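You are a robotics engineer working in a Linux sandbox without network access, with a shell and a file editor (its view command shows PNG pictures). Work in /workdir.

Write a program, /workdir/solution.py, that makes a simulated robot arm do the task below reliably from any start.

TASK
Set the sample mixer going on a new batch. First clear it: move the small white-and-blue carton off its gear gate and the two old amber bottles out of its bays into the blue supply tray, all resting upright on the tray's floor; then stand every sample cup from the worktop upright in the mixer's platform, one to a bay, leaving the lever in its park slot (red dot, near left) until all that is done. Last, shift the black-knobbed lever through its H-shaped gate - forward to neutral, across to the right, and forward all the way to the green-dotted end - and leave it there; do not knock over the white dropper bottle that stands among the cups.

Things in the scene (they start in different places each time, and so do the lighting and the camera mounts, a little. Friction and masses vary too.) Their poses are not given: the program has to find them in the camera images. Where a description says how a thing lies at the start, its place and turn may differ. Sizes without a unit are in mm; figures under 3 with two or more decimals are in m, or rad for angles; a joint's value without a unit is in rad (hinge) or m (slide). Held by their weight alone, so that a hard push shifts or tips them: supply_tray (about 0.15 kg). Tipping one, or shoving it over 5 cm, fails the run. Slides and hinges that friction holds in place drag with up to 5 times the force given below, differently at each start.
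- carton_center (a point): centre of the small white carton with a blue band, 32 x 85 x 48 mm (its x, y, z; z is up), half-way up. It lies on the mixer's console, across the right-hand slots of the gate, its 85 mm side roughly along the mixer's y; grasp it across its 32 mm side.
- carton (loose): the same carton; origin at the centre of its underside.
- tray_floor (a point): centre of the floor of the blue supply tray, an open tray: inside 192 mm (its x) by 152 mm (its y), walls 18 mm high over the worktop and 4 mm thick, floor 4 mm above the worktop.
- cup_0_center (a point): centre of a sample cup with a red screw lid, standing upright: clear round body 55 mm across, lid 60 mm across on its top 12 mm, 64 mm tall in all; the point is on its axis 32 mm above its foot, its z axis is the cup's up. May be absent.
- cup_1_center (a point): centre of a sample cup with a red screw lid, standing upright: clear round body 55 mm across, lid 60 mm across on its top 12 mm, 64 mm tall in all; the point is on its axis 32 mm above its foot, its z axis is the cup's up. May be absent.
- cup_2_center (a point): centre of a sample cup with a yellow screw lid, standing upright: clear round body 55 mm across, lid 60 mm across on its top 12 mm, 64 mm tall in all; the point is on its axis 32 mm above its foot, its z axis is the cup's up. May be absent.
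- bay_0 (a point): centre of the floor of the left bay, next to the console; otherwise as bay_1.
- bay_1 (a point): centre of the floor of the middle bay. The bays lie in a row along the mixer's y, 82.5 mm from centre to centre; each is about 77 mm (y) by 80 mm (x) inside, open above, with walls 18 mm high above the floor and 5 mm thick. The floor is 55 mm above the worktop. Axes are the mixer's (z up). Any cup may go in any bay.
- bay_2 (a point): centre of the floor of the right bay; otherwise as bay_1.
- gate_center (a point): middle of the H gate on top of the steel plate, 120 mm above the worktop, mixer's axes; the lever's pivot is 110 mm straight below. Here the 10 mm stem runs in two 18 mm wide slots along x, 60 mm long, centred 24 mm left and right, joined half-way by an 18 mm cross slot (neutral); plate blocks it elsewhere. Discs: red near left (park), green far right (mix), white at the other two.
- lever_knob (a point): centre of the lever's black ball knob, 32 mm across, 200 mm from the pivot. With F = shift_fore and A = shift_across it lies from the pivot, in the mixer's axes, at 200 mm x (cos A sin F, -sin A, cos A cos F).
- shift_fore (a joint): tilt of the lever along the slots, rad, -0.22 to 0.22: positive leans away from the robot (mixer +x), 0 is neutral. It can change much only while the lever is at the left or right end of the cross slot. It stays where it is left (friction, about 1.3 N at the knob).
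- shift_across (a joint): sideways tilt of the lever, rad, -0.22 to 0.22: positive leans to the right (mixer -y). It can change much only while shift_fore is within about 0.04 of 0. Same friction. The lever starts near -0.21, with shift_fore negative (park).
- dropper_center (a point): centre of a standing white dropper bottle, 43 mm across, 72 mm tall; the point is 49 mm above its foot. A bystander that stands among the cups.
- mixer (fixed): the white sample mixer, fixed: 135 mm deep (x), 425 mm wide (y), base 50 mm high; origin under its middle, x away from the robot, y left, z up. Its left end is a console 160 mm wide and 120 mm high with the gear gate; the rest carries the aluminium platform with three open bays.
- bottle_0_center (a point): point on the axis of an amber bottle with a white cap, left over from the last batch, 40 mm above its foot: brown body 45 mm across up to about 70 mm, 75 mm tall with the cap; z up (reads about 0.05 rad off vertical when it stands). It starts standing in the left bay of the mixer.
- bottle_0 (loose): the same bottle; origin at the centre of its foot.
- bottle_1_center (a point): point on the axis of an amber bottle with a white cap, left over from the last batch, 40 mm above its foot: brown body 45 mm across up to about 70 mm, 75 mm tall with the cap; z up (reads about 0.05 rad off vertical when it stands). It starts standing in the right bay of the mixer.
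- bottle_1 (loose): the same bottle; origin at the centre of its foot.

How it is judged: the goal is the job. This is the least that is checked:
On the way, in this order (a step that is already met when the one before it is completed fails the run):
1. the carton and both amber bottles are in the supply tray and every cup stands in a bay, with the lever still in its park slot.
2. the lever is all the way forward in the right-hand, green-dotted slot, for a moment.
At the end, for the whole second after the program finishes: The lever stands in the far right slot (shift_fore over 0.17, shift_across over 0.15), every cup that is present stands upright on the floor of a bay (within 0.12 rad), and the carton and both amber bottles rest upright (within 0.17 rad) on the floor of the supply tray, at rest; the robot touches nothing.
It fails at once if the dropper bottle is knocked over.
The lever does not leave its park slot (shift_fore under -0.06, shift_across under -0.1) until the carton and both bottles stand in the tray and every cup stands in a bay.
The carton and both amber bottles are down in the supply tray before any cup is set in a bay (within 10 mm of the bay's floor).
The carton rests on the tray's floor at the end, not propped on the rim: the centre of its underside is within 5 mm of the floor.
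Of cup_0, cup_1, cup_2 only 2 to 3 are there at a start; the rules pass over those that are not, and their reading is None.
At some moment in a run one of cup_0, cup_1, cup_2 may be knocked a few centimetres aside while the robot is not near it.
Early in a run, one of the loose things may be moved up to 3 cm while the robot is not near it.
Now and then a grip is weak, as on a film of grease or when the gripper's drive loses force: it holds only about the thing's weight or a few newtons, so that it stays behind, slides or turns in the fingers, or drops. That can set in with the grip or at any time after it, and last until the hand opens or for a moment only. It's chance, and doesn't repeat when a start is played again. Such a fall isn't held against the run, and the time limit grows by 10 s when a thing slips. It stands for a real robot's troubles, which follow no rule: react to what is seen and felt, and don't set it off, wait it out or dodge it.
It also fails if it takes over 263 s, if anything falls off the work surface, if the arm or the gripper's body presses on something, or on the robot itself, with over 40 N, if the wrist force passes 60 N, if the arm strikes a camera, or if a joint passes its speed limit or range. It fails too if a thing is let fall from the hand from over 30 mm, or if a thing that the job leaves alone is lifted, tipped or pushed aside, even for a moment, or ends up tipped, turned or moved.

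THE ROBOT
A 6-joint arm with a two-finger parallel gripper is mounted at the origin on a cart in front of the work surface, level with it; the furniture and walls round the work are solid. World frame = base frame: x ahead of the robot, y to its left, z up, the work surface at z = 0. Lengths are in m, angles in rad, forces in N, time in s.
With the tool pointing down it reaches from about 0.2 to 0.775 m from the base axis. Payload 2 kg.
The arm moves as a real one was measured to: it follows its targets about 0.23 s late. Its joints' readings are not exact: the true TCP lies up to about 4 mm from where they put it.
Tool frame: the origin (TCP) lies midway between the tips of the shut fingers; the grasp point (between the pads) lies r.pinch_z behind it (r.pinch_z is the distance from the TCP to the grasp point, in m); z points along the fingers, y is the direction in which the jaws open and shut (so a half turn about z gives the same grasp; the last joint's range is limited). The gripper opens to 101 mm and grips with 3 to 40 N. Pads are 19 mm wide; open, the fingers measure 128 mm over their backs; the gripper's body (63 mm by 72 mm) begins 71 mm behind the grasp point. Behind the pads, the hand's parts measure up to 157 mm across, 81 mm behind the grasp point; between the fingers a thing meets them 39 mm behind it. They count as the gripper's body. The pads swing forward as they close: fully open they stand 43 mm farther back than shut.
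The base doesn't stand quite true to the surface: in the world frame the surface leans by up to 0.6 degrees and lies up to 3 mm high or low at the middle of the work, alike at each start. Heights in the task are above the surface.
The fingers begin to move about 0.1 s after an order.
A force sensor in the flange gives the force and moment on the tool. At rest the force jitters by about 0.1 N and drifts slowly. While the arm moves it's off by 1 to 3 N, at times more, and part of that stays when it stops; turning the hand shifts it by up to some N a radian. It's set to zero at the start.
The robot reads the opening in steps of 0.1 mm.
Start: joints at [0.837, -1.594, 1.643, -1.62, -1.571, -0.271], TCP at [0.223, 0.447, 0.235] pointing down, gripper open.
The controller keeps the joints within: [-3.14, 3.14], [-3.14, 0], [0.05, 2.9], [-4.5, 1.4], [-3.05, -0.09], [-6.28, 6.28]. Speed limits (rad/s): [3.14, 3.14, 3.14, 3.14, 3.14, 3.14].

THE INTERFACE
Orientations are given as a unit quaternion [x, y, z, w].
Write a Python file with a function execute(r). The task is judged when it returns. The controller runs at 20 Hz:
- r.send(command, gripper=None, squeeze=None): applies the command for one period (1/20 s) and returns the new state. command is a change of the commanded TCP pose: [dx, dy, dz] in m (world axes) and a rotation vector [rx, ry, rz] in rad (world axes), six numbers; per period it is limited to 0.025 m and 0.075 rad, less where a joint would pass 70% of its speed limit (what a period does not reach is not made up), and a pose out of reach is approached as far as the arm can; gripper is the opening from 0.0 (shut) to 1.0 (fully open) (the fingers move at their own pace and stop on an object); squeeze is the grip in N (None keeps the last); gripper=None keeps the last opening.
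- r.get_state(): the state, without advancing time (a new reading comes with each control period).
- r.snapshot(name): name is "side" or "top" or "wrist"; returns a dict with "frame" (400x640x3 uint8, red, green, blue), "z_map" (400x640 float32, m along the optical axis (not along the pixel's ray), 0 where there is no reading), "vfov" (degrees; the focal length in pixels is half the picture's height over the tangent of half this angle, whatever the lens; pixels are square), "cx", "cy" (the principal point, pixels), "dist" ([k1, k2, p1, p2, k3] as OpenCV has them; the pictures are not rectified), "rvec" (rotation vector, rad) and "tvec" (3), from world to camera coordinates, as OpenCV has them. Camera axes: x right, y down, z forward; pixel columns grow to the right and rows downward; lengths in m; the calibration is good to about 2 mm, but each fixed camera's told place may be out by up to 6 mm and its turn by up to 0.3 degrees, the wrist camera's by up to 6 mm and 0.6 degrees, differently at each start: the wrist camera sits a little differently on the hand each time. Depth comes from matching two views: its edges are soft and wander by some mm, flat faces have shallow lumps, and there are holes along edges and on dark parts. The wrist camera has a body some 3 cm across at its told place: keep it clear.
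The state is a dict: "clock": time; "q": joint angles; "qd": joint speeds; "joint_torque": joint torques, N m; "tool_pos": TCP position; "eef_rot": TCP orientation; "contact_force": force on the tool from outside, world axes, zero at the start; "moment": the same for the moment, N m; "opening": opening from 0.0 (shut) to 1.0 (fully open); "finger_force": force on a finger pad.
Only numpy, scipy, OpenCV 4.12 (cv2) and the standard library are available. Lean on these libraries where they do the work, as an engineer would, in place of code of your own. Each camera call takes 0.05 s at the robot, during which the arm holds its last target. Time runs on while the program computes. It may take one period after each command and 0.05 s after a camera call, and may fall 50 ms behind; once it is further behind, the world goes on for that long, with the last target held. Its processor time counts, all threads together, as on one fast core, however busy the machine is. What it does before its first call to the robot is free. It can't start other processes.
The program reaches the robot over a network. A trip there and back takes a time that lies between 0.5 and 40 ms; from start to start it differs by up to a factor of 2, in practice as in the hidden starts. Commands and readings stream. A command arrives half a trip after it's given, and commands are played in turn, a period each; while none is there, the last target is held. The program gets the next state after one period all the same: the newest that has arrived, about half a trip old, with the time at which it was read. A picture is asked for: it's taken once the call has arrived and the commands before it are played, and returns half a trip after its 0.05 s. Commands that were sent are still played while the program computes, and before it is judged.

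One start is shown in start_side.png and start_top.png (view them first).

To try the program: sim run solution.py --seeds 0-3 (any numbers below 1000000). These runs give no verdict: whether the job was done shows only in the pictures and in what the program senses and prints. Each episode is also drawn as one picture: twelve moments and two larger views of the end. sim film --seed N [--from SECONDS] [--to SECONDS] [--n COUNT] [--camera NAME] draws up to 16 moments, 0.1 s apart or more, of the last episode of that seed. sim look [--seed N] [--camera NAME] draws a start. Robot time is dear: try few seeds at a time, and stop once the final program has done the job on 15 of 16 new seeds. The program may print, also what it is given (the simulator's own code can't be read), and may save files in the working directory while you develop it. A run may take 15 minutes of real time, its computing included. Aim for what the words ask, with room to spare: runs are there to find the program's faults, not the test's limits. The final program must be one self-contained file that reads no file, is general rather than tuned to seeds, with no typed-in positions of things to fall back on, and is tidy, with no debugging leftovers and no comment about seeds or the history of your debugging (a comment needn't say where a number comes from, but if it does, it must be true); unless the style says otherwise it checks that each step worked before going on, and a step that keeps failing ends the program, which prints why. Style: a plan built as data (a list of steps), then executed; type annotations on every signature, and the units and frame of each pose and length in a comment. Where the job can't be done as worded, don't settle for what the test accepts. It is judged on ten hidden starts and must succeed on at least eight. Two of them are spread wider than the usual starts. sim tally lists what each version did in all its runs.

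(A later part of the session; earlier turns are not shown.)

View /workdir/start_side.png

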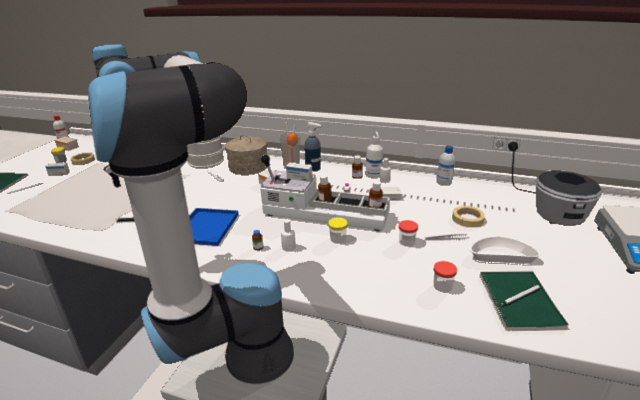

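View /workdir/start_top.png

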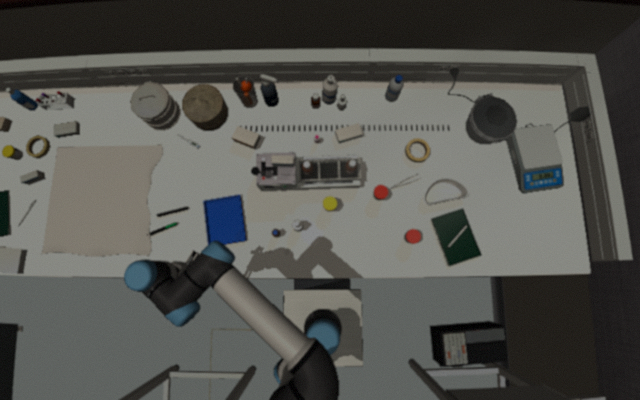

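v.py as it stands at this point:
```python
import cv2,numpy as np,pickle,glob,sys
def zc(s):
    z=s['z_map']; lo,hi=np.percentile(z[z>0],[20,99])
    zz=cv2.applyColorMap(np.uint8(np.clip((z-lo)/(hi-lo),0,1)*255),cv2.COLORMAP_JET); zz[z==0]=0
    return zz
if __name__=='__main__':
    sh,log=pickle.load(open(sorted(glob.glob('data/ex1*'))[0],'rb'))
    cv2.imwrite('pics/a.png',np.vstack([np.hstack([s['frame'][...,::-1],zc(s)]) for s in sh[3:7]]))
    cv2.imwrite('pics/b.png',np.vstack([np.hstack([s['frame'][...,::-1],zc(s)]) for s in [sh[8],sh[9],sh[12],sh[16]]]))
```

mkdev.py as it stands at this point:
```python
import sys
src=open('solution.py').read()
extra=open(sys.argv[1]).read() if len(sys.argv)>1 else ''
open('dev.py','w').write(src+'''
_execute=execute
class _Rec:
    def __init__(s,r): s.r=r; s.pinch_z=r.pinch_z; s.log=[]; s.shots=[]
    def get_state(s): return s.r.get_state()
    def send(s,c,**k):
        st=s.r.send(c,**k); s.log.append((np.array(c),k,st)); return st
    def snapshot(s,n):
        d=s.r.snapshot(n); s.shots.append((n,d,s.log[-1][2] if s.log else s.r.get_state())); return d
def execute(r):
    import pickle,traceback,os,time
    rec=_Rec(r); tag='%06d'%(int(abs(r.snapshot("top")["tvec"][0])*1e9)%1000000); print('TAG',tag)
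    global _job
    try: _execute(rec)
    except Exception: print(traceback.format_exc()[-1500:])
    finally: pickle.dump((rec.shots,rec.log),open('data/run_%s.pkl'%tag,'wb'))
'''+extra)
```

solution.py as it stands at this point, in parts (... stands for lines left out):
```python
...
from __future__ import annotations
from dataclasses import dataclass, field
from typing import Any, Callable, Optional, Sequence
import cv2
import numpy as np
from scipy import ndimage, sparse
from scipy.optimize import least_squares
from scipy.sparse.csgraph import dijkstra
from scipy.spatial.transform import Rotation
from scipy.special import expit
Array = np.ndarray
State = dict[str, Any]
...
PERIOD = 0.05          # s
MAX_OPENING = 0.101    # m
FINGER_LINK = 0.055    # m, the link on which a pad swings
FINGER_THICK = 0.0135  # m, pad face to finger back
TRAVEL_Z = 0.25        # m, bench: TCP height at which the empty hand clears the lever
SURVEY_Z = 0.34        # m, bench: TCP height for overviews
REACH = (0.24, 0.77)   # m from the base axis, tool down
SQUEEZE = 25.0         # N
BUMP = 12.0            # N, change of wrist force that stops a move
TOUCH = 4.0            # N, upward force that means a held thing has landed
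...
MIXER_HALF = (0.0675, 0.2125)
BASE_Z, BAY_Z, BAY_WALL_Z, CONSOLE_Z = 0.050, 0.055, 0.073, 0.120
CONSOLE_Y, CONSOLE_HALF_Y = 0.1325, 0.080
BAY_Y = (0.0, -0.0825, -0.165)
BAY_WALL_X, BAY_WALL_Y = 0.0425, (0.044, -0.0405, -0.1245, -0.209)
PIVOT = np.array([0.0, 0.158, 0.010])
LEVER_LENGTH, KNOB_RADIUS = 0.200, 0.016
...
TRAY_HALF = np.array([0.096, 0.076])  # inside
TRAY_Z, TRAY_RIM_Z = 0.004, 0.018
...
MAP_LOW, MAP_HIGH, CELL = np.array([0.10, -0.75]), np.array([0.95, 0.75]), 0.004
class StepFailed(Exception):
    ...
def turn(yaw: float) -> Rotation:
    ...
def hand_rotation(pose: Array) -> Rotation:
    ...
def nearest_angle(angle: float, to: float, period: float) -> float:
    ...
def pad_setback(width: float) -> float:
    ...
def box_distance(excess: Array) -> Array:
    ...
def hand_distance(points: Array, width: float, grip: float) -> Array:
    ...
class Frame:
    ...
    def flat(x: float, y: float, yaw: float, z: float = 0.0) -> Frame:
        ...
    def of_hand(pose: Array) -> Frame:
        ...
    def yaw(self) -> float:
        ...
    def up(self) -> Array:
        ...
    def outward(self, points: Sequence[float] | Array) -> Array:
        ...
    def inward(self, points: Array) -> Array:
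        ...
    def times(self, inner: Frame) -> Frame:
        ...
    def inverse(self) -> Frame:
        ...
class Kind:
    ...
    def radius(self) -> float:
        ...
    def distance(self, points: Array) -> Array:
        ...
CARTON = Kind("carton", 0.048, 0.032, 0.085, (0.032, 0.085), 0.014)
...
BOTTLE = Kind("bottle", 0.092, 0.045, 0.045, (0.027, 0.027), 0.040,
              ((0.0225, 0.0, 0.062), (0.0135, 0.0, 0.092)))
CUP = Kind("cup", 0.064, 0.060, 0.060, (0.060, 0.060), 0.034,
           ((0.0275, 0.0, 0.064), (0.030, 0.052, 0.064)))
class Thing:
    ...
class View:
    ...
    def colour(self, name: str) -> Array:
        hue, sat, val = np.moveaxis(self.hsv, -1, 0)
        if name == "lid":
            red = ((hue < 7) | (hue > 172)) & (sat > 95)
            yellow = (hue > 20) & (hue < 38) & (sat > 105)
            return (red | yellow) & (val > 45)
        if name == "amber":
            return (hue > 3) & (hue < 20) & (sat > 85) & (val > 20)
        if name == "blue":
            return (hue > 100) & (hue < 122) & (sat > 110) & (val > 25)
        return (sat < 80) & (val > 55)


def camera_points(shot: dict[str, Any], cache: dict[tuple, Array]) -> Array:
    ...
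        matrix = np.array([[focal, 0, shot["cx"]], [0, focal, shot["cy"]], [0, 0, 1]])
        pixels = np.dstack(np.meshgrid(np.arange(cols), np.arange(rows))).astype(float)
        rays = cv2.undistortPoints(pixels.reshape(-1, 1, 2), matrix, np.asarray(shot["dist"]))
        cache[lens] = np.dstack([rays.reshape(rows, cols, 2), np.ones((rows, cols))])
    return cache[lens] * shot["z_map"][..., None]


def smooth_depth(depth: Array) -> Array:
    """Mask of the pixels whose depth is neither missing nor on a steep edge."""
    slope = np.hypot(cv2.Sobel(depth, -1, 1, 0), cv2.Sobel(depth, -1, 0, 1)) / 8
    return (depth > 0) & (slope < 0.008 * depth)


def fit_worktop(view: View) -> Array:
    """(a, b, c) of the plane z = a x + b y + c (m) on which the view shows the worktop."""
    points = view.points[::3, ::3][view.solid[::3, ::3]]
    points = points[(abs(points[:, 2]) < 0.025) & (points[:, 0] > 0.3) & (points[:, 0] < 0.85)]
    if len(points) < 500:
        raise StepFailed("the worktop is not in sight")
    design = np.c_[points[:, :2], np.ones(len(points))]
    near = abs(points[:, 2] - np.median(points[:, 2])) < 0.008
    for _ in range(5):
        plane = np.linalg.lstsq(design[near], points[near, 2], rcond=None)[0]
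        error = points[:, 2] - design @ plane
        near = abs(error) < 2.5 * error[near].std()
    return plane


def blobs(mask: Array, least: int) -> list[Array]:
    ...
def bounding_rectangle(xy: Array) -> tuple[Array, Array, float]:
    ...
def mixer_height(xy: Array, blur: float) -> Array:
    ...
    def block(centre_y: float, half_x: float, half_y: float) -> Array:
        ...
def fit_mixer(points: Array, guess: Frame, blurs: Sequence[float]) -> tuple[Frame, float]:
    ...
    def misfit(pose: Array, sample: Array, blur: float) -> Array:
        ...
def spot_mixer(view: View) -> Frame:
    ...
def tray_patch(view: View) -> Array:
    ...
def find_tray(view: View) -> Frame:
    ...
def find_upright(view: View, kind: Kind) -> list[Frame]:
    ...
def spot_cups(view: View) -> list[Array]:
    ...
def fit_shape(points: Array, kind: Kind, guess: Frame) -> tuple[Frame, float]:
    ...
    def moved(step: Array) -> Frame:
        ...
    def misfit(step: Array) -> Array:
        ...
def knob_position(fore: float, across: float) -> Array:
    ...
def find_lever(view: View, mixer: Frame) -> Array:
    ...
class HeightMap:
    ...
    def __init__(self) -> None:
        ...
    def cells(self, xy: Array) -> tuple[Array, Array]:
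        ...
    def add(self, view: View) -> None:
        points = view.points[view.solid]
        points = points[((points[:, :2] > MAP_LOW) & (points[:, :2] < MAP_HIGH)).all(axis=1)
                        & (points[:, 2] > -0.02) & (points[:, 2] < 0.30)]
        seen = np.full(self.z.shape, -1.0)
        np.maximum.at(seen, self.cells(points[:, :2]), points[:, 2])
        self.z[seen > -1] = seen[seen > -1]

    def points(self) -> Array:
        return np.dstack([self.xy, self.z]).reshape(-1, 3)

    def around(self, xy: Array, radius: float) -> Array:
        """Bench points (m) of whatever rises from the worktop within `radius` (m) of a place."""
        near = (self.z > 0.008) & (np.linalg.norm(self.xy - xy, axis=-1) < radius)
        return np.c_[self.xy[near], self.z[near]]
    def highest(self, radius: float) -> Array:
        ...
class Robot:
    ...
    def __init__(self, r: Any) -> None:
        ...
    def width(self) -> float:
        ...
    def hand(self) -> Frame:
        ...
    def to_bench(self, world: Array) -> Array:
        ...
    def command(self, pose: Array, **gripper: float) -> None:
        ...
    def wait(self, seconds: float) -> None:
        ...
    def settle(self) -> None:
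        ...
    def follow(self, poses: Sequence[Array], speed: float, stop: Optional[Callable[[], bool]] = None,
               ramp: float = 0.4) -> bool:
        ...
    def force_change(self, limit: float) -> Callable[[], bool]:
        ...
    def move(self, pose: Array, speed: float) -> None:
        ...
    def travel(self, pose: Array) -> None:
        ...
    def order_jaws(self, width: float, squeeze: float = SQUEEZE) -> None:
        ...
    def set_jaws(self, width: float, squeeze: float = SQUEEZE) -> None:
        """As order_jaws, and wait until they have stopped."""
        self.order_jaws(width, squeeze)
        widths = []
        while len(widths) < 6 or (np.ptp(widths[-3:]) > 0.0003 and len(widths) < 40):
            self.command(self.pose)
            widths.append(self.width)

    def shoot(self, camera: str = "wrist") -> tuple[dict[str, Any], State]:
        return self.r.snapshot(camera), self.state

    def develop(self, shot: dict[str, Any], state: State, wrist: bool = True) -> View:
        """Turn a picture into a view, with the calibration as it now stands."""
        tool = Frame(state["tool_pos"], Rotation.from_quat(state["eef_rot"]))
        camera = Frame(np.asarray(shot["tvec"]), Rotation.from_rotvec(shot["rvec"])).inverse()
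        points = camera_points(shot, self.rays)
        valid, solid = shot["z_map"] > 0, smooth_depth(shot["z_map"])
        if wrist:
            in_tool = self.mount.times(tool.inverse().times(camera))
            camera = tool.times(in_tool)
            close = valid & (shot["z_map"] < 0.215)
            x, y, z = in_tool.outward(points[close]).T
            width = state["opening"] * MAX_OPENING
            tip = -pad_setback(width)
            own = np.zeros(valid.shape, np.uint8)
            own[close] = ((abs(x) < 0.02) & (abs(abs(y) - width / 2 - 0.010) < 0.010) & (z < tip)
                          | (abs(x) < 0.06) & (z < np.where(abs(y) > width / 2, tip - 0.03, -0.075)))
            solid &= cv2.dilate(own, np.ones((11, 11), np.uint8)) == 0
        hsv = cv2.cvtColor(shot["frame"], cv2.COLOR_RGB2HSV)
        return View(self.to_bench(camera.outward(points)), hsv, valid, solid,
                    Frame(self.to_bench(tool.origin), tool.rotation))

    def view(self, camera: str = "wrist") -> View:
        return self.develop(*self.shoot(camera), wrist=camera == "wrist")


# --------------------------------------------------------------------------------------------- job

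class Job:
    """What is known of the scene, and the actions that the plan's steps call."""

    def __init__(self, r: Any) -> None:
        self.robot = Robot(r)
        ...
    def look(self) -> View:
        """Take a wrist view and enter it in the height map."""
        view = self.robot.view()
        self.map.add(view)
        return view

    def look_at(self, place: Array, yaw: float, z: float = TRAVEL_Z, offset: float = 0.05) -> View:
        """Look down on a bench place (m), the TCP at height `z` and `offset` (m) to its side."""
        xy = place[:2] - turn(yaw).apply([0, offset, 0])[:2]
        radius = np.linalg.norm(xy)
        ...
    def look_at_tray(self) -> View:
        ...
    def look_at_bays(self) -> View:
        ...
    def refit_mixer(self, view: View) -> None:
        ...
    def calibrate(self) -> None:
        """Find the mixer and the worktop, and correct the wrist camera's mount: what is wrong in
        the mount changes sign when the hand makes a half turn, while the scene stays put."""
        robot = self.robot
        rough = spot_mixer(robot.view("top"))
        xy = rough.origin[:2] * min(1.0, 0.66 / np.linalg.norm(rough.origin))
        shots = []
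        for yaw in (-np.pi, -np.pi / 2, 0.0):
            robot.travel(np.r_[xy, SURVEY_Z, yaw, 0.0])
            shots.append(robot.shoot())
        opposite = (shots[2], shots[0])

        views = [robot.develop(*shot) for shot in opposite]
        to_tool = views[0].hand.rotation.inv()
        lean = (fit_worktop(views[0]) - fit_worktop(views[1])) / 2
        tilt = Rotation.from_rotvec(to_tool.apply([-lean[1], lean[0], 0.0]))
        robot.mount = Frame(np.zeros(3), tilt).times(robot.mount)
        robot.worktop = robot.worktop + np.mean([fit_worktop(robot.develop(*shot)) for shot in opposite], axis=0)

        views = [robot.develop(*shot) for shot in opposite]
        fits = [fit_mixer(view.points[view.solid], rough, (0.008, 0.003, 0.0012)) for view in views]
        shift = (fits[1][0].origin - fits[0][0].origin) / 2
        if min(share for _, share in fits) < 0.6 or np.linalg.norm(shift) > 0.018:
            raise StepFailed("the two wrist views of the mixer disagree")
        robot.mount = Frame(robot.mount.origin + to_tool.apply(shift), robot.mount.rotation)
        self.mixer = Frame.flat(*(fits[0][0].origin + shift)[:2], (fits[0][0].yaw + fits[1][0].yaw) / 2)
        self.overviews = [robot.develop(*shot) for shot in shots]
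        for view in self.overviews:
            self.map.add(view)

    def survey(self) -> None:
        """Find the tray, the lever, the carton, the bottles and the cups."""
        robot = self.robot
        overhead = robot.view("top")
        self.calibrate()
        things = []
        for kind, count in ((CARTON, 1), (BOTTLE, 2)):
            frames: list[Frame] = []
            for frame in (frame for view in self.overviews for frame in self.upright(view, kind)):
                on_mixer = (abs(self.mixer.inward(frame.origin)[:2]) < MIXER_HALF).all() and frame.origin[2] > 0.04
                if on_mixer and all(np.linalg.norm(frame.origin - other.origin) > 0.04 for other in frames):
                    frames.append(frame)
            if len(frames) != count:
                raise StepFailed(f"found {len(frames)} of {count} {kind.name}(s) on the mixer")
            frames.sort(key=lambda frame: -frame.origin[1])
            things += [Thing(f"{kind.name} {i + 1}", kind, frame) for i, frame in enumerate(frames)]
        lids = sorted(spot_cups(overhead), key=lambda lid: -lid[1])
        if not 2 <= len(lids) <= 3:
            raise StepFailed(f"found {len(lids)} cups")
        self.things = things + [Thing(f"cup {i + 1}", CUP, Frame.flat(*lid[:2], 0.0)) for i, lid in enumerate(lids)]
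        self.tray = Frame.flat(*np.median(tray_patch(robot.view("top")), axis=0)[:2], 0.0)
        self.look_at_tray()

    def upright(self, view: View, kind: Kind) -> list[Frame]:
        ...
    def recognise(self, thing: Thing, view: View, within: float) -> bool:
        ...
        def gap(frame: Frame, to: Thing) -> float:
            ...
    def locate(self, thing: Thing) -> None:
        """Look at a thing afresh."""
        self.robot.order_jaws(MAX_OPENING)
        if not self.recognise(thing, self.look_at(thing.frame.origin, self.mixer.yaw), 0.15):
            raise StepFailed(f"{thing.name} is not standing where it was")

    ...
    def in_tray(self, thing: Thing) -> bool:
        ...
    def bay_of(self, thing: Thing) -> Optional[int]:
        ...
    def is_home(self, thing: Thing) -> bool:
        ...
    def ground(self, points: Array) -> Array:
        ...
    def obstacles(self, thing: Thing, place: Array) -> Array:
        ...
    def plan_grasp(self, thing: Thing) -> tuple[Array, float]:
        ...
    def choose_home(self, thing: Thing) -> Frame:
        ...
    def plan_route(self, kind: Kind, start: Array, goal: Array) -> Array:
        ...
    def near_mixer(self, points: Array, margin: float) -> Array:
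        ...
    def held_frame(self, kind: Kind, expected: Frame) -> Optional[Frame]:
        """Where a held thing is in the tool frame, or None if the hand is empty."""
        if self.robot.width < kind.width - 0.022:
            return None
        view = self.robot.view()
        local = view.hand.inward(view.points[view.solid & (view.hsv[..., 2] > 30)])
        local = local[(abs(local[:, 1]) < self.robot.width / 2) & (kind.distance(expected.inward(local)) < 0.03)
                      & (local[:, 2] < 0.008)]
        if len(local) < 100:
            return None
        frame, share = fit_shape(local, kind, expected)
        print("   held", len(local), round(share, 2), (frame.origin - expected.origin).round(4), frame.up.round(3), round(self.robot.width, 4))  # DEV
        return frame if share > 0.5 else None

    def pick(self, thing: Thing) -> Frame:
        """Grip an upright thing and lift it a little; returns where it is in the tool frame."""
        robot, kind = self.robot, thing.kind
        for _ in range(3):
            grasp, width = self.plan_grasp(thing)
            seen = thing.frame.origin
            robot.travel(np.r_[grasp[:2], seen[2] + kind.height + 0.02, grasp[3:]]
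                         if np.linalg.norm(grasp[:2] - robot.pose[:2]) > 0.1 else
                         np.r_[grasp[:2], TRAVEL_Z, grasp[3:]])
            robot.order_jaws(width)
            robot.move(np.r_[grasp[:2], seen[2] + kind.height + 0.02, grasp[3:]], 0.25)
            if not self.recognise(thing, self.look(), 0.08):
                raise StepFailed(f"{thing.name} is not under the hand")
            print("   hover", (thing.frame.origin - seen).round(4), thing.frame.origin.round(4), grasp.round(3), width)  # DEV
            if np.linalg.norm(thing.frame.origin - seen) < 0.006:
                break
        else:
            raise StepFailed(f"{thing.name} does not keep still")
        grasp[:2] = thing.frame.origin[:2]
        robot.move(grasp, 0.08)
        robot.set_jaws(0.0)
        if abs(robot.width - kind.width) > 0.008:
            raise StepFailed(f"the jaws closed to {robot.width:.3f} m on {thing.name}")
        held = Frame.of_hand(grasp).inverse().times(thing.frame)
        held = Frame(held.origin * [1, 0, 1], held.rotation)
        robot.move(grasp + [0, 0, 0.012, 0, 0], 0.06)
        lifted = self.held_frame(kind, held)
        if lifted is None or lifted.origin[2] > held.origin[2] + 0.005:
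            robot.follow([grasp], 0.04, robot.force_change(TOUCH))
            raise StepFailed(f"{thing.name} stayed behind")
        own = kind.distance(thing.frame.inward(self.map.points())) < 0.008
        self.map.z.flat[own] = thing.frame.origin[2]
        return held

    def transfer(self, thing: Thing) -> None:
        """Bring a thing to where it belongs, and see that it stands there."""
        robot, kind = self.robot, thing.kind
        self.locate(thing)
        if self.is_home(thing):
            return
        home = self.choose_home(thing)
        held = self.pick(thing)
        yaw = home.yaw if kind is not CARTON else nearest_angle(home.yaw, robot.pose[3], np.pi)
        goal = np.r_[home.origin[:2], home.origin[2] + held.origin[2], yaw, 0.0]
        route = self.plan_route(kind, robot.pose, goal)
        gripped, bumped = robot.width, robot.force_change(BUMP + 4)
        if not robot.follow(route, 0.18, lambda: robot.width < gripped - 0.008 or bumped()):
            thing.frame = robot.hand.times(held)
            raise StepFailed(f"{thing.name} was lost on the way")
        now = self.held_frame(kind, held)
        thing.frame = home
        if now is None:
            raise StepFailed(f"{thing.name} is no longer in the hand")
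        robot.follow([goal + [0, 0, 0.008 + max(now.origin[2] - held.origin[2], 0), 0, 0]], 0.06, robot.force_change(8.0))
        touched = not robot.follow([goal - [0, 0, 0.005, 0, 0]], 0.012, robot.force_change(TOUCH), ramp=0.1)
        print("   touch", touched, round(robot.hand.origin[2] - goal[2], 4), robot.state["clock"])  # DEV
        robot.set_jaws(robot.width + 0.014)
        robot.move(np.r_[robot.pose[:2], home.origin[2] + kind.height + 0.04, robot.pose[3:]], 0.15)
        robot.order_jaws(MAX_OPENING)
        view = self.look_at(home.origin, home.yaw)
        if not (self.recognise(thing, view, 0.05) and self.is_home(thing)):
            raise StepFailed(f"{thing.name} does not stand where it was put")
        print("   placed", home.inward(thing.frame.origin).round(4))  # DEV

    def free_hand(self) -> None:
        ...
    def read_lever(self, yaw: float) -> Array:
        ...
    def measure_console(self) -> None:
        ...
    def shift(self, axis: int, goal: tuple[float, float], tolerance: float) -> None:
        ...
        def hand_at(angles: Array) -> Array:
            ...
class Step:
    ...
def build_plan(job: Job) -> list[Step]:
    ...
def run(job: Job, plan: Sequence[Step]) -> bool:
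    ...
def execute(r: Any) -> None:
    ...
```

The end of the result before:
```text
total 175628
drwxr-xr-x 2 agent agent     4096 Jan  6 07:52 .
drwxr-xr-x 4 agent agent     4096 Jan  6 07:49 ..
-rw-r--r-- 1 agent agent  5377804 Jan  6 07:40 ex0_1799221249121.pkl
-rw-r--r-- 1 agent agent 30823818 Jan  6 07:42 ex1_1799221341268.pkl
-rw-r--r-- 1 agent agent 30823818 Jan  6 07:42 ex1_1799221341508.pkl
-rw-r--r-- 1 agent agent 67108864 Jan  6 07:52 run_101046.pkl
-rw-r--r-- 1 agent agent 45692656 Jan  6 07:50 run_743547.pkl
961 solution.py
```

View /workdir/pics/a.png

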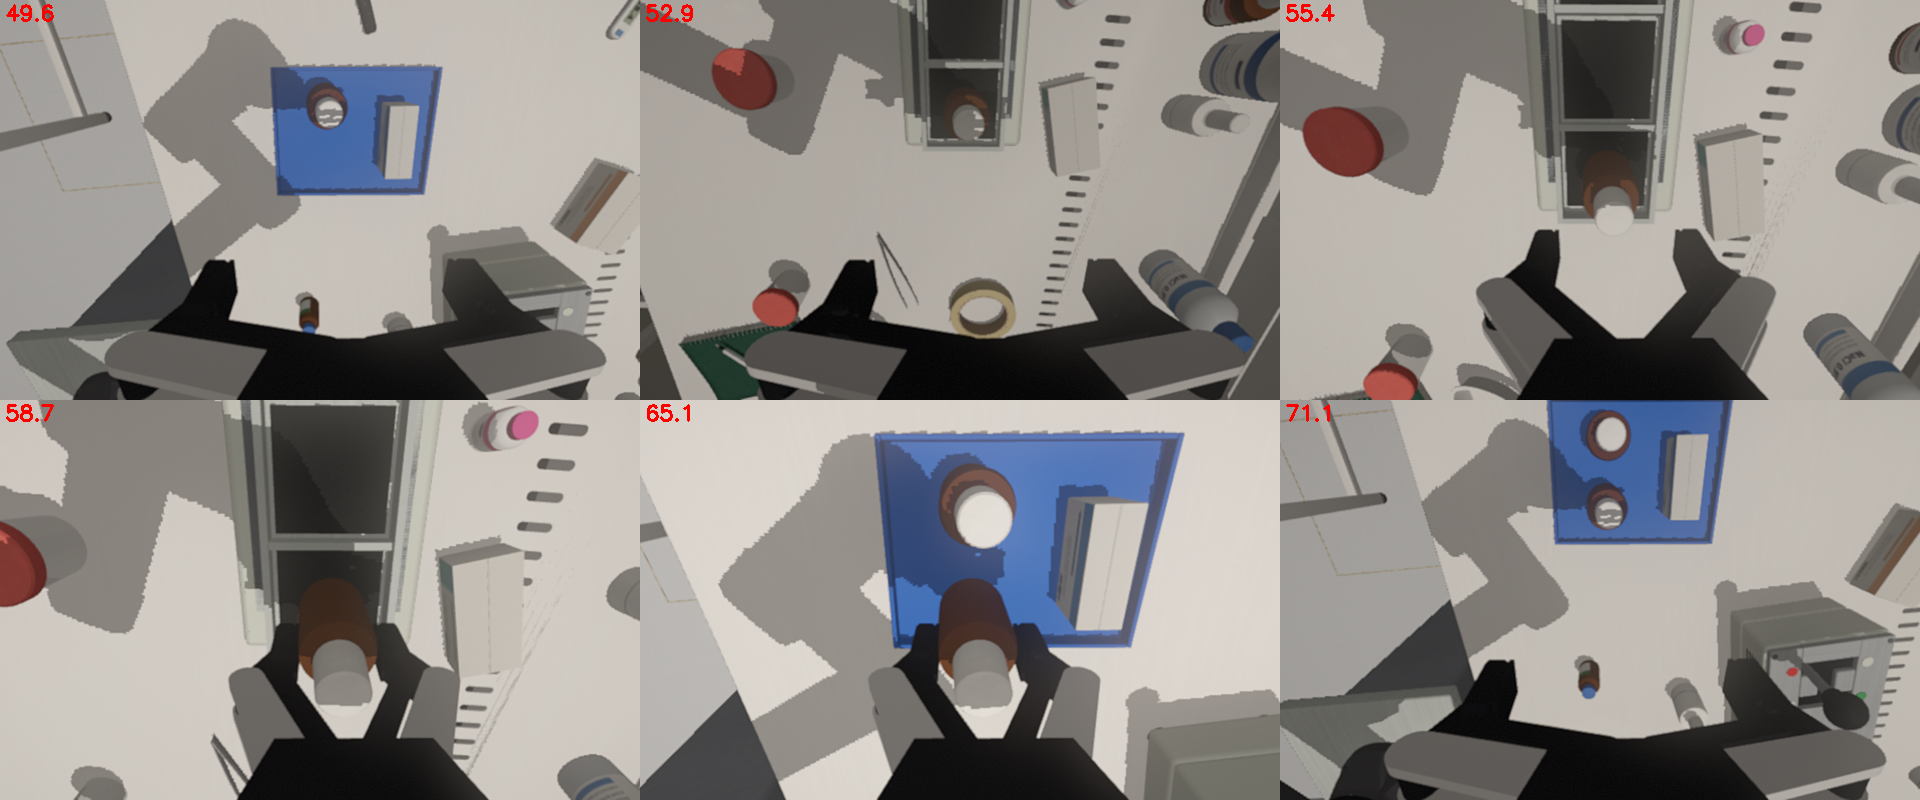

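```bash
cd /workdir; cat > t1.py <<'E'
import solution as S, pickle, numpy as np
from t0h import *
sh,log=pickle.load(open('data/run_743547.pkl','rb'))
rb=S.Robot(Fake(sh[0][2]))
for n,d,s in sh:
    if abs(s['clock']-71.1)<.2 or abs(s['clock']-52.9)<.2:
        v=rb.develop(d,s); print([f.origin for f in S.find_upright(v,S.BOTTLE)])
        for (r,c) in ((92,327),(97,315),(97,340),(110,327),(15,330),(35,312),(105,325),(100,335)): print((r,c),v.hsv[r,c],d['frame'][r,c],v.points[r,c].round(3))
        print(v.colour('amber').sum())
T=np.array([s['clock'] for _,_,s in log]);F=np.array([s['contact_force'] for _,_,s in log]);P=np.array([s['tool_pos'] for _,_,s in log])
for i in range(len(T)):
    if 55<T[i]<69 and (i%4==0 or 66.8<T[i]<67.8): print(round(T[i],2),P[i].round(4),F[i].round(1),round(log[i][2]['finger_force'],1),round(log[i][2]['opening']*101,1))
E
cat > t0h.py <<'E'
class Fake:
    pinch_z=.015
    def __init__(s,st): s.st=st
    def get_state(s): return s.st
E
python3 t1.py
```

```text
[array([ 0.68519995, -0.10770564,  0.053896  ])]
(92, 327) [12 82 53] [53 43 36] [ 0.684 -0.086  0.097]
(97, 315) [12 85 54] [54 43 36] [ 0.673 -0.09   0.109]
(97, 340) [11 75 58] [58 47 41] [ 0.697 -0.09   0.098]
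(110, 327) [ 18  23 112] [112 108 102] [ 0.683 -0.097  0.146]
(15, 330) [20 20 39] [39 38 36] [ 0.682 -0.017  0.055]
(35, 312) [20 21 37] [37 36 34] [ 0.665 -0.036  0.054]
(105, 325) [15 27 94] [94 89 84] [ 0.682 -0.095  0.129]
(100, 335) [ 11 120  85] [85 60 45] [ 0.691 -0.091  0.116]
1640
[array([0.43496948, 0.50065692, 0.00108687])]
(92, 327) [ 3 89 97] [97 66 63] [0.427 0.45  0.063]
(97, 315) [175  61  75] [75 57 60] [0.414 0.446 0.062]
(97, 340) [ 2 84 97] [97 67 65] [0.441 0.443 0.064]
(110, 327) [ 12  10 123] [123 120 118] [0.425 0.436 0.095]
(15, 330) [  3 103  89] [89 57 53] [0.436 0.518 0.068]
(35, 312) [179  71  79] [79 57 58] [0.417 0.504 0.063]
(105, 325) [ 15  15 200] [200 194 188] [0.424 0.44  0.093]
(100, 335) [  3  27 103] [103  93  92] [0.435 0.442 0.073]
1050
55.02 [ 0.6876 -0.1037  0.1731] [1.5 1.8 0.7] 0.0 64.9
55.22 [ 0.6876 -0.1037  0.1673] [1.  1.8 0.5] 0.0 64.9
55.48 [ 0.6875 -0.1037  0.1661] [1.3 1.5 0.6] 0.0 64.9
55.68 [ 0.6876 -0.1037  0.1656] [1.1 1.8 0.3] 0.0 64.9
55.88 [ 0.6876 -0.1037  0.1611] [1.  1.8 0.9] 0.0 64.9
56.08 [ 0.6876 -0.1037  0.1498] [1.5 1.6 0.6] 0.0 64.9
56.28 [ 0.6876 -0.1038  0.1348] [ 1.7  0.7 -0.5] 0.0 64.9
56.48 [ 0.6876 -0.1038  0.119 ] [1.3 0.4 0.2] 0.0 64.9
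56.68 [ 0.6875 -0.1038  0.1037] [ 0.8  1.1 -0.2] 0.0 64.9
56.88 [ 0.6874 -0.1038  0.0929] [1.7 1.3 1.6] 0.0 64.9
57.08 [ 0.6874 -0.1038  0.0888] [1.  1.4 0.5] 0.0 64.9
57.28 [ 0.6874 -0.1038  0.0879] [1.3 1.9 0.1] 0.0 64.9
57.48 [ 0.6874 -0.1039  0.0877] [1.3 1.8 0.3] 0.0 49.4
57.68 [ 0.6876 -0.104   0.0881] [1.3 1.8 4.2] 24.6 42.8
57.88 [ 0.6876 -0.104   0.0882] [1.8 1.5 2.6] 24.5 42.8
58.08 [ 0.6873 -0.1038  0.0899] [ 1.   1.2 -0.7] 24.2 42.8
58.28 [ 0.6873 -0.1038  0.0948] [ 1.1  2.5 -1.4] 24.2 42.8
58.48 [ 0.6873 -0.1038  0.0984] [ 0.8  1.2 -1.1] 24.2 42.8
58.68 [ 0.6873 -0.1038  0.0994] [ 1.4  1.1 -1.1] 24.2 42.8
59.03 [ 0.6872 -0.1038  0.0998] [ 1.3  1.2 -1.6] 24.2 42.8
59.23 [ 0.6872 -0.1038  0.1066] [-0.2  1.6 -2. ] 24.2 42.8
59.43 [ 0.6874 -0.1039  0.1283] [ 1.3  1.3 -1.7] 24.2 42.8
59.63 [ 0.6878 -0.104   0.1608] [ 2.1  1.9 -0.1] 24.2 42.8
59.83 [ 0.6879 -0.1041  0.1962] [ 0.5  2.4 -2. ] 24.2 42.8
60.03 [ 0.688  -0.104   0.2321] [ 0.5  1.  -0.9] 24.2 42.8
60.23 [ 0.6843 -0.1014  0.2637] [ 1.1 -0.   0.1] 24.2 42.8
60.43 [ 0.6698 -0.0903  0.2813] [ 1.5  0.2 -1.9] 24.2 42.8
60.63 [ 0.6473 -0.0713  0.282 ] [ 0.6  1.4 -0.3] 24.2 42.8
60.83 [ 0.6242 -0.0511  0.2697] [1.4 1.6 1.1] 24.2 42.8
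61.03 [ 0.6011 -0.0324  0.2506] [ 0.7  1.6 -1.3] 24.2 42.8
61.23 [ 0.5776 -0.0147  0.23  ] [ 0.6  2.  -0.8] 24.2 42.8
61.43 [0.5532 0.0017 0.2091] [ 1.2  2.  -1.7] 24.2 42.8
61.63 [0.5278 0.0163 0.1883] [-0.3  0.  -1. ] 24.2 42.8
61.83 [0.5019 0.0304 0.1675] [ 2.6  0.9 -0.3] 24.2 42.8
62.03 [0.4779 0.0465 0.1465] [2.2 1.2 0.1] 24.2 42.8
62.23 [0.4594 0.0673 0.1251] [ 0.3  0.2 -2.1] 24.2 42.8
62.43 [0.4497 0.0928 0.1038] [ 0.8  1.5 -3. ] 24.2 42.8
62.63 [0.4492 0.1213 0.087 ] [ 1.1  1.1 -1.4] 24.2 42.8
62.83 [0.4566 0.1519 0.0787] [ 0.4  1.9 -1.9] 24.2 42.8
63.03 [0.4677 0.1827 0.071 ] [-0.3  0.6 -0.6] 24.2 42.8
63.23 [0.4784 0.2131 0.0598] [ 2.7  0.7 -1.3] 24.2 42.8
63.43 [0.483  0.2454 0.0526] [ 0.8  0.7 -1.8] 24.2 42.8
63.63 [0.4753 0.2778 0.0507] [1.  0.9 0.4] 24.2 42.8
63.83 [0.458  0.3075 0.0523] [ 2.   1.8 -1.6] 24.2 42.8
64.03 [0.4404 0.3366 0.0575] [ 1.   1.2 -0.7] 24.2 42.8
64.23 [0.429  0.3679 0.0633] [ 0.2  0.3 -0.6] 24.2 42.8
64.43 [0.4261 0.3998 0.0691] [ 0.2  0.4 -0.8] 24.2 42.8
64.63 [0.4274 0.4231 0.0735] [ 2.8  1.6 -0.8] 24.2 42.8
64.83 [0.4282 0.4326 0.0748] [0.9 1.8 0.4] 24.2 42.8
65.03 [0.4284 0.4347 0.0751] [ 1.   0.7 -0.4] 24.2 42.8
65.3 [0.4285 0.4352 0.0751] [ 1.   0.9 -0.6] 24.2 42.8
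65.5 [0.4285 0.4352 0.0738] [ 0.7  0.8 -0.5] 24.2 42.8
65.7 [0.4285 0.4353 0.0679] [1.6 2.  0.1] 24.2 42.8
65.9 [0.4285 0.4352 0.0576] [ 1.3  0.5 -1.3] 24.2 42.8
66.1 [0.4285 0.4352 0.0482] [ 0.1  0.4 -0.4] 24.2 42.8
66.3 [0.4284 0.4352 0.0433] [ 1.1  1.1 -0.4] 24.2 42.8
66.5 [0.4284 0.4352 0.0421] [ 0.8  0.8 -0.2] 24.2 42.8
66.7 [0.4285 0.4352 0.0417] [ 0.7  1.  -0.6] 24.2 42.8
66.85 [0.4285 0.4352 0.0405] [ 0.6  0.8 -0.7] 24.2 42.8
66.9 [0.4285 0.4352 0.04  ] [ 0.8  0.7 -0.5] 24.2 42.8
66.95 [0.4285 0.4352 0.0395] [ 0.9  0.5 -0.8] 24.2 42.8
67.0 [0.4285 0.4352 0.0389] [ 0.4  0.6 -0.2] 24.2 42.8
67.05 [0.4284 0.4352 0.0383] [ 0.4  0.5 -0.4] 24.2 42.8
67.1 [0.4284 0.4352 0.0378] [0.6 0.8 0. ] 24.2 42.8
67.15 [0.4285 0.4352 0.0372] [ 1.   1.1 -0. ] 24.2 42.8
67.2 [0.4284 0.4352 0.0366] [ 1.   1.2 -0.4] 24.2 42.8
67.25 [0.4284 0.4352 0.036 ] [ 0.9  0.7 -0.1] 24.2 42.8
67.3 [0.4286 0.4352 0.0355] [-1.  -0.5  9. ] 25.1 42.8
67.35 [0.4288 0.4354 0.0354] [-2.  -1.3 14.4] 25.7 42.8
67.4 [0.429  0.4356 0.0354] [-2.3 -1.5 17.6] 26.0 42.8
67.45 [0.429  0.4356 0.0355] [-1.3 -1.2 12.8] 25.6 42.8
67.5 [0.4289 0.4356 0.0355] [0.1 0.1 8.2] 25.0 42.8
67.55 [0.4289 0.4355 0.0356] [1.1 0.8 5.1] 24.7 42.8
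67.6 [0.4289 0.4355 0.0356] [1.3 1.2 3.1] 24.5 42.8
67.65 [0.4288 0.4354 0.0356] [1.5 1.1 2.4] 24.4 42.8
67.7 [0.4287 0.4354 0.0357] [1.3 1.5 1.9] 24.4 42.8
67.75 [0.4287 0.4354 0.0357] [1.3 0.8 1.4] 24.4 42.8
67.9 [0.4285 0.4353 0.0356] [0.9 1.1 0.6] 0.0 56.6
68.1 [0.4285 0.4353 0.0356] [1.1 1.  0.6] 0.0 56.8
68.3 [0.4284 0.4352 0.0374] [ 1.6  0.3 -0.8] 0.0 56.8
68.5 [0.4285 0.4352 0.0489] [ 1.5  1.6 -0.2] 0.0 56.8
68.7 [0.4287 0.4354 0.0725] [ 1.2 -0.7  0.5] 0.0 56.8
68.9 [0.4289 0.4355 0.1004] [0.6 0.5 0.2] 0.0 56.8
```

```bash
cd /workdir; python3 - <<'E'
s=open('solution.py').read()
a=s.index('def smooth_depth'); b=s.index('def fit_worktop')
s=s[:a]+'''def smooth_depth(depth: Array) -> Array:
    """Mask of the pixels whose depth is not missing, not on a steep edge and not a stray speck."""
    block = np.ones((3, 3), np.uint8)
    spread = cv2.dilate(depth, block) - cv2.erode(np.where(depth > 0, depth, np.float32(9)), block)
    smooth = ((depth > 0) & (spread < 0.02 * depth)).astype(np.uint8)
    _, labels, stats, _ = cv2.connectedComponentsWithStats(smooth, connectivity=4)
    return (smooth > 0) & (stats[:, cv2.CC_STAT_AREA] >= 30)[labels]


'''+s[b:]
s=s.replace("return (hue > 3) & (hue < 20) & (sat > 85) & (val > 20)","return ((hue < 20) | (hue > 165)) & (sat > 60) & (val > 25)")
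open('solution.py','w').write(s)
E
cat > t2.py <<'E'
import solution as S, pickle, numpy as np,cv2
from t0h import *
sh,log=pickle.load(open('data/run_743547.pkl','rb'))
rb=S.Robot(Fake(sh[0][2])); m=S.HeightMap(); ims=[]
for n,d,s in sh:
    if n=='wrist' and s['finger_force']<1 and s['clock']<56:
        v=rb.develop(d,s); m.add(v); print(round(s['clock'],1),(m.z[:170]>.23).sum(), v.solid.mean())
        if s['clock']<8 or s['clock']>55: ims.append(cv2.resize(cv2.applyColorMap(np.uint8(np.clip(m.z[::-1,::-1]/.25,0,1)*255),cv2.COLORMAP_TURBO),None,fx=2,fy=2,interpolation=0))
im=d['frame'];
f=cv2.resize(np.uint8(v.solid)*255,ims[0].shape[1::-1]); ims=ims[-2:]+[np.dstack([f]*3)]
cv2.imwrite('pics/a.png',np.vstack(ims))
E
python3 t2.py
```

View /workdir/pics/a.png

```text
3.6 0 0.712671875
5.9 0 0.7480859375
8.2 0 0.72012890625
11.2 0 0.76791015625
13.7 1 0.72979296875
16.0 9 0.78053125
29.6 9 0.7595
32.1 9 0.73083203125
34.9 11 0.77353515625
49.6 14 0.76366015625
52.9 15 0.7482734375
55.4 21 0.778734375
```

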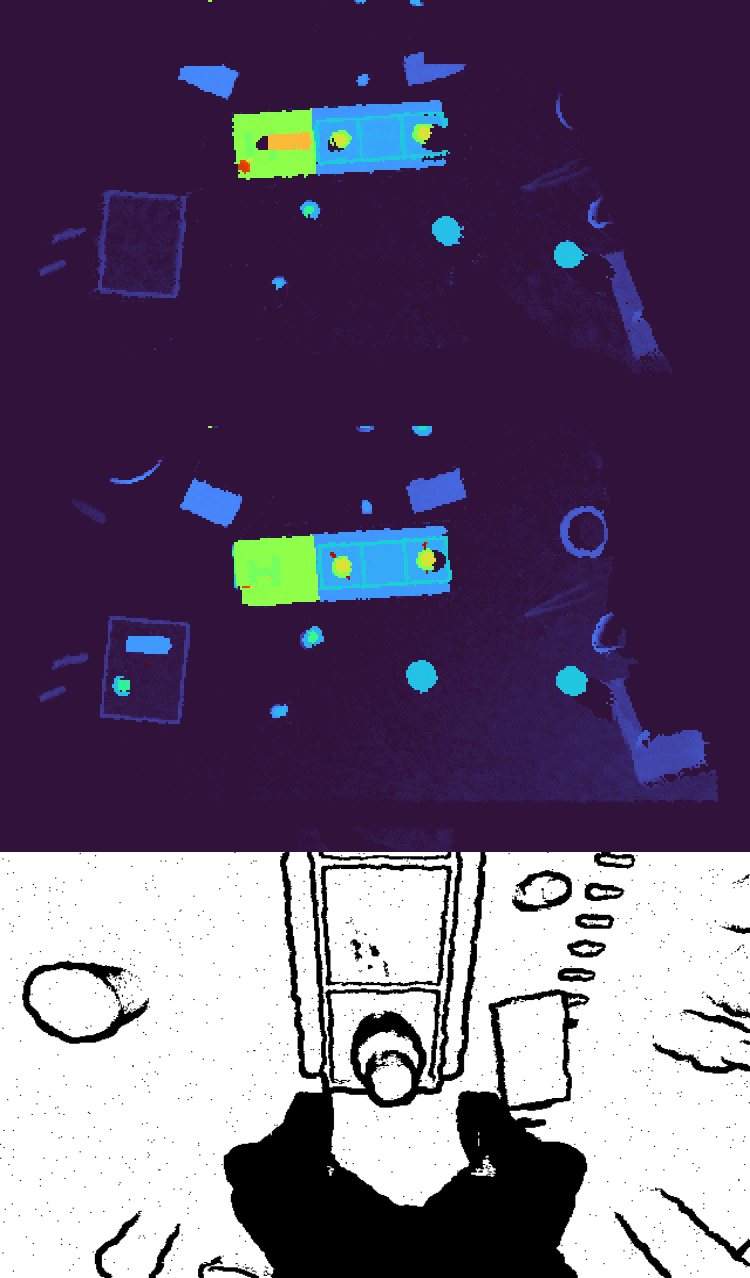

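```bash
cd /workdir; rm data/run_101046.pkl; python3 - <<'E'
s=open('solution.py').read()
a=s.index('    def shoot('); b=s.index('# --------------------------------------------------------------------------------------------- job')
s=s[:a]+'''    def shoot(self, camera: str = "wrist") -> tuple[dict[str, Any], State]:
        """A picture and the arm's state, which must be at rest."""
        return self.r.snapshot(camera), self.state

    def develop(self, shot: dict[str, Any], state: State, wrist: bool = True, holding: bool = False) -> View:
        """Turn a picture into a view, with the calibration as it now stands."""
        tool = Frame(state["tool_pos"], Rotation.from_quat(state["eef_rot"]))
        camera = Frame(np.asarray(shot["tvec"]), Rotation.from_rotvec(shot["rvec"])).inverse()
        points = camera_points(shot, self.rays)
        valid, solid = shot["z_map"] > 0, smooth_depth(shot["z_map"])
        if wrist:
            in_tool = self.mount.times(tool.inverse().times(camera))
            camera = tool.times(in_tool)
            close = valid & (shot["z_map"] < 0.215)
            x, y, z = in_tool.outward(points[close]).T
            width = state["opening"] * MAX_OPENING
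            between_jaws = (abs(y) < width / 2 + 0.002) & (z > -0.075)
            own = np.zeros(valid.shape, np.uint8)
            own[close] = ((abs(x) < 0.06) & (abs(y) < 0.09) & (z < -pad_setback(width))
                          & ~(between_jaws & holding))
            solid &= cv2.dilate(own, np.ones((11, 11), np.uint8)) == 0
        hsv = cv2.cvtColor(shot["frame"], cv2.COLOR_RGB2HSV)
        return View(self.to_bench(camera.outward(points)), hsv, valid, solid,
                    Frame(self.to_bench(tool.origin), tool.rotation))

    def view(self, camera: str = "wrist", holding: bool = False) -> View:
        return self.develop(*self.shoot(camera), wrist=camera == "wrist", holding=holding)


'''+s[b:]
s=s.replace('''        view = self.robot.view()
        local =''','''        view = self.robot.view(holding=True)
        local =''')
s=s.replace('''        self.map.add(view)
        return view
''','''        self.map.add(view)
        # The lever overhangs, so a view of what lies under it would wipe it from the map.
        knob = self.mixer.outward(knob_position(*self.lever))
        for point in np.linspace(self.mixer.outward(PIVOT), knob, 8)[4:]:
            self.map.raise_to(point + [0, 0, KNOB_RADIUS], KNOB_RADIUS if point[2] > 0.19 else 0.007)
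        return view
''')
s=s.replace('''    def points(self) -> Array:
''','''    def raise_to(self, point: Array, radius: float) -> None:
        """Make the cells within `radius` (m) of a bench point at least as high as it."""
        near = np.linalg.norm(self.xy - point[:2], axis=-1) < radius
        self.z[near] = np.maximum(self.z[near], point[2])

    def points(self) -> Array:
''')
s=s.replace('''        self.calibrate()
''','''        self.calibrate()
        self.lever = find_lever(self.overviews[1], self.mixer)
''')
s=s.replace('''            robot.travel(np.r_[grasp[:2], seen[2] + kind.height + 0.02, grasp[3:]]
                         if np.linalg.norm(grasp[:2] - robot.pose[:2]) > 0.1 else
                         np.r_[grasp[:2], TRAVEL_Z, grasp[3:]])
            robot.order_jaws(width)
            robot.move(np.r_[grasp[:2], seen[2] + kind.height + 0.02, grasp[3:]], 0.25)
''','''            robot.order_jaws(width)
            robot.travel(np.r_[grasp[:2], seen[2] + kind.height + 0.02, grasp[3:]])
''')
s=s.replace('''        robot.move(np.r_[robot.pose[:2], home.origin[2] + kind.height + 0.04, robot.pose[3:]], 0.15)
        robot.order_jaws(MAX_OPENING)
''','')
s=s.replace('''        self.robot.order_jaws(MAX_OPENING)
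        if not self.recognise''','''        if not self.recognise''')
open('solution.py','w').write(s)
s=open('mkdev.py').read()
s=s.replace("finally: pickle.dump((rec.shots,rec.log)","finally: pickle.dump(([(n,dict(d,frame=cv2.imencode('.png',d['frame'])[1].ravel(),z_map=cv2.imencode('.png',np.uint16(np.clip(d['z_map'],0,6)*1e4))[1].ravel()),s) for n,d,s in rec.shots],rec.log)")
open('mkdev.py','w').write(s)
E
cat >> t0h.py <<'E'
import pickle,cv2,numpy as np
def load(tag):
    sh,log=pickle.load(open('data/run_%s.pkl'%tag,'rb'))
    for n,d,s in sh:
        if d['frame'].ndim==1: d['frame']=cv2.imdecode(d['frame'],1); d['z_map']=cv2.imdecode(d['z_map'],-1).astype('f4')/1e4
    return sh,log
E
python3 t2.py; python3 mkdev.py; time sim run dev.py --seeds 3-6 | grep -v -e hover -e placed
```

```text
3.6 0 0.7119453125
5.9 0 0.7472265625
8.2 0 0.71928125
11.2 0 0.76701171875
13.7 0 0.72906640625
16.0 0 0.7791328125
29.6 0 0.75873046875
32.1 0 0.73006640625
34.9 0 0.77191015625
49.6 0 0.76269140625
52.9 0 0.7473828125
55.4 0 0.7766484375
seed 3: ran (72.28 s, 1.36 s of it while the program computed)
  peaks (forces smoothed over 0.04 s; joint_speed as a share of its limit): {'wrist_N': 17.43, 'joint_speed': 0.39}
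  printed:
    TAG 371283
     11.1 s  done: survey the scene
       held 7063 1.0 [ 0.0004  0.0006 -0.    ] [-0.002  0.004 -1.   ] 0.0316
       held 7006 1.0 [ 0.0001 -0.001   0.    ] [-0.003  0.004 -1.   ] 0.0316
       touch True 0.0021 24.35
     26.6 s  done: move carton 1 to the tray
       held 4483 0.94 [-0.0052 -0.0019  0.0002] [ 0.055  0.036 -0.998] 0.043
       held 4258 1.0 [-0.0056 -0.002   0.0002] [ 0.065  0.048 -0.997] 0.043
       touch True 0.0026 40.8
     43.0 s  done: move bottle 1 to the tray
       held 3891 1.0 [-0.0007  0.0003  0.0046] [ 0.061 -0.01  -0.998] 0.0415
       held 3910 1.0 [-0.0013 -0.      0.0044] [ 0.071  0.001 -0.997] 0.0415
       touch True 0.0077 58.25
     60.4 s  done: move bottle 2 to the tray
     62.9 s  done: measure the bays
     64.7 s  try 1 to stand cup 1 in a bay failed: cup 1 is not standing where it was
     66.6 s  try 2 to stand cup 1 in a bay failed: cup 1 is not standing where it was
     68.5 s  try 3 to stand cup 1 in a bay failed: cup 1 is not standing where it was
     70.5 s  try 4 to stand cup 1 in a bay failed: cup 1 is not standing where it was
    Stopping: could not stand cup 1 in a bay.
seed 4: ran (137.22 s, 2.05 s of it while the program computed)
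  peaks (forces smoothed over 0.04 s; joint_speed as a share of its limit): {'wrist_N': 15.58, 'joint_speed': 0.41}
  printed:
    TAG 853369
     11.0 s  done: survey the scene
       held 6403 1.0 [-0.0005  0.0002 -0.0001] [-0.003 -0.007 -1.   ] 0.0316
       held 6436 1.0 [-0.0006  0.0013  0.    ] [-0.003 -0.013 -1.   ] 0.0316
       touch True 0.0013 23.225
     25.5 s  done: move carton 1 to the tray
       held 4334 1.0 [-0.0019  0.0023  0.0003] [ 0.017 -0.054 -0.998] 0.0441
       held 4254 1.0 [-0.0018  0.002   0.0004] [ 0.017 -0.047 -0.999] 0.0441
       touch True 0.002 39.2667
     41.4 s  done: move bottle 1 to the tray
       held 4249 0.97 [-0.0044  0.0027  0.0004] [ 0.045 -0.045 -0.998] 0.0428
       held 4133 1.0 [-0.0051  0.0012  0.0003] [ 0.054 -0.033 -0.998] 0.0428
       touch True 0.0021 56.475
     58.6 s  done: move bottle 2 to the tray
     60.9 s  done: measure the bays
       held 7985 1.0 [-0.0012 -0.      0.0116] [ 0.003 -0.    -1.   ] 0.0599
     68.7 s  try 1 to stand cup 1 in a bay failed: cup 1 stayed behind
       held 8118 1.0 [-0.0014  0.0001  0.0003] [ 0.006  0.001 -1.   ] 0.059
       held 8249 0.99 [-0.0011  0.0006  0.0004] [ 0.003  0.001 -1.   ] 0.059
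       touch True 0.0027 82.5083
     84.5 s  done: stand cup 1 in a bay
       held 8214 1.0 [-0.0007 -0.0005  0.0003] [-0.     0.004 -1.   ] 0.059
       held 8216 0.99 [-0.0007 -0.0006  0.0003] [ 0.002  0.004 -1.   ] 0.059
       touch True 0.0026 96.2083
     98.2 s  done: stand cup 2 in a bay
    100.2 s  done: measure the console
       lever [-0.196 -0.212] 101.775
       shift True [-4.4  0.9  5.2]
       lever [-0.011 -0.21 ] 110.7917
    110.8 s  done: shift forward to neutral
       lever [-0.013 -0.21 ] 113.1083
       shift True [-1.8  8.4  5.2]
       lever [-0.012  0.195] 123.575
    123.6 s  done: shift across to the right
       lever [-0.011  0.195] 125.8917
       shift True [-3.4  1.5  3.9]
       lever [0.212 0.198] 135.1583
    135.2 s  done: shift forward to the green dot
    The mixer is loaded and in gear.
seed 5: ran (126.83 s, 1.76 s of it while the program computed)
  peaks (forces smoothed over 0.04 s; joint_speed as a share of its limit): {'wrist_N': 20.08, 'joint_speed': 0.41}
  printed:
    TAG 202086
     11.0 s  done: survey the scene
       held 6447 1.0 [-0.0003 -0.      0.0002] [-0.005  0.002 -1.   ] 0.0316
       held 6530 1.0 [-0.0005  0.0001  0.0001] [-0.003 -0.003 -1.   ] 0.0316
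       touch True 0.0019 22.7833
     25.0 s  done: move carton 1 to the tray
       held 5186 0.78 [-0.0076  0.0007  0.    ] [ 0.08  -0.022 -0.997] 0.0428
       held 3936 1.0 [-0.0082  0.0003 -0.0001] [ 0.086 -0.016 -0.996] 0.0428
       touch True 0.0023 38.5833
     40.7 s  done: move bottle 1 to the tray
       held 4385 1.0 [-0.001  -0.0019  0.0006] [ 0.004  0.045 -0.999] 0.0427
       held 4316 1.0 [-0.0012 -0.0024  0.0005] [ 0.005  0.042 -0.999] 0.0427
       touch True 0.0028 55.6333
     57.8 s  done: move bottle 2 to the tray
     60.2 s  done: measure the bays
       held 8285 1.0 [-0.001  -0.0013  0.0004] [-0.002 -0.    -1.   ] 0.0592
       held 8283 1.0 [-0.0007  0.0004  0.0006] [-0.003  0.002 -1.   ] 0.0592
       touch True 0.0022 72.0167
     74.0 s  done: stand cup 1 in a bay
       held 8416 1.0 [-0.0014 -0.0004  0.0004] [ 0.    -0.001 -1.   ] 0.0592
       held 8339 1.0 [-0.0016 -0.0006  0.0005] [ 0.004  0.001 -1.   ] 0.0592
       touch True 0.0022 85.975
     88.0 s  done: stand cup 2 in a bay
     90.0 s  done: measure the console
       lever [-0.164 -0.216] 91.5
       shift True [-8.6  1.7  7.1]
       lever [-0.024 -0.217] 100.2667
    100.3 s  done: shift forward to neutral
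       lever [-0.025 -0.215] 102.5917
       shift True [-1.6  3.3  3.2]
       lever [-0.023  0.206] 113.2083
    113.2 s  done: shift across to the right
       lever [-0.023  0.202] 115.525
       shift True [-7.3  0.4  5.5]
       lever [0.201 0.201] 124.8917
    124.9 s  done: shift forward to the green dot
    The mixer is loaded and in gear.
seed 6: ran (151.46 s, 2.11 s of it while the program computed)
  peaks (forces smoothed over 0.04 s; joint_speed as a share of its limit): {'wrist_N': 21.36, 'joint_speed': 0.46}
  printed:
    TAG 852410
     11.2 s  done: survey the scene
       held 7005 1.0 [-0.0013 -0.0002  0.0004] [ 0.002  0.006 -1.   ] 0.0314
       held 7032 1.0 [-0.0013  0.0011  0.0005] [ 0.001  0.001 -1.   ] 0.0314
       touch True -0.0007 24.6417
     26.9 s  done: move carton 1 to the tray
       held 4203 1.0 [-0.0056  0.0018  0.0007] [ 0.044 -0.047 -0.998] 0.0419
       held 4185 1.0 [-0.0053  0.0026  0.0007] [ 0.039 -0.053 -0.998] 0.0419
       touch True -0.0001 43.6833
     45.9 s  done: move bottle 1 to the tray
       held 4098 1.0 [-0.0072 -0.0023  0.0007] [ 0.068  0.018 -0.998] 0.0434
       held 3974 1.0 [-0.0075 -0.0007  0.0006] [ 0.078  0.024 -0.997] 0.0432
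       touch True -0.0 63.0583
     65.3 s  done: move bottle 2 to the tray
     68.0 s  done: measure the bays
       held 10392 0.83 [0.0053 0.0011 0.0008] [ 0.006 -0.002 -1.   ] 0.0592
       held 8714 1.0 [-0.0013  0.0009  0.0008] [ 0.001 -0.006 -1.   ] 0.0592
       touch True -0.0001 81.0333
     83.1 s  done: stand cup 1 in a bay
       held 8685 1.0 [-0.0011 -0.0005  0.0007] [ 0.004 -0.001 -1.   ] 0.0592
       held 8640 1.0 [-0.0012 -0.0006  0.0008] [ 0.002  0.003 -1.   ] 0.0592
       touch True -0.0004 95.7667
     97.9 s  done: stand cup 2 in a bay
       held 8569 1.0 [-0.0011  0.0004  0.0007] [ 0.004  0.004 -1.   ] 0.0592
       held 8649 1.0 [-0.0016 -0.      0.0006] [ 0.005  0.004 -1.   ] 0.0592
       touch True -0.0006 109.9833
    112.1 s  done: stand cup 3 in a bay
    114.1 s  done: measure the console
       lever [-0.19  -0.215] 115.6417
       shift True [-8.6  2.7  7. ]
       lever [-0.023 -0.215] 124.6667
    124.7 s  done: shift forward to neutral
       lever [-0.022 -0.218] 126.9917
       shift True [-2.1  2.9  4.9]
       lever [-0.024  0.192] 137.6167
    137.6 s  done: shift across to the right
       lever [-0.025  0.195] 139.9417
       shift True [-7.2  2.8  5.4]
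       lever [0.204 0.194] 149.3167
    149.3 s  done: shift forward to the green dot
    The mixer is loaded and in gear.
seed 3 drawn, picture: /workdir/pics/film_9_3.png
seed 4 drawn, picture: /workdir/pics/film_9_4.png
seed 5 drawn, picture: /workdir/pics/film_9_5.png
seed 6 drawn, picture: /workdir/pics/film_9_6.png
4 run

real	2m59.349s
user	0m0.024s
sys	0m0.018s
```

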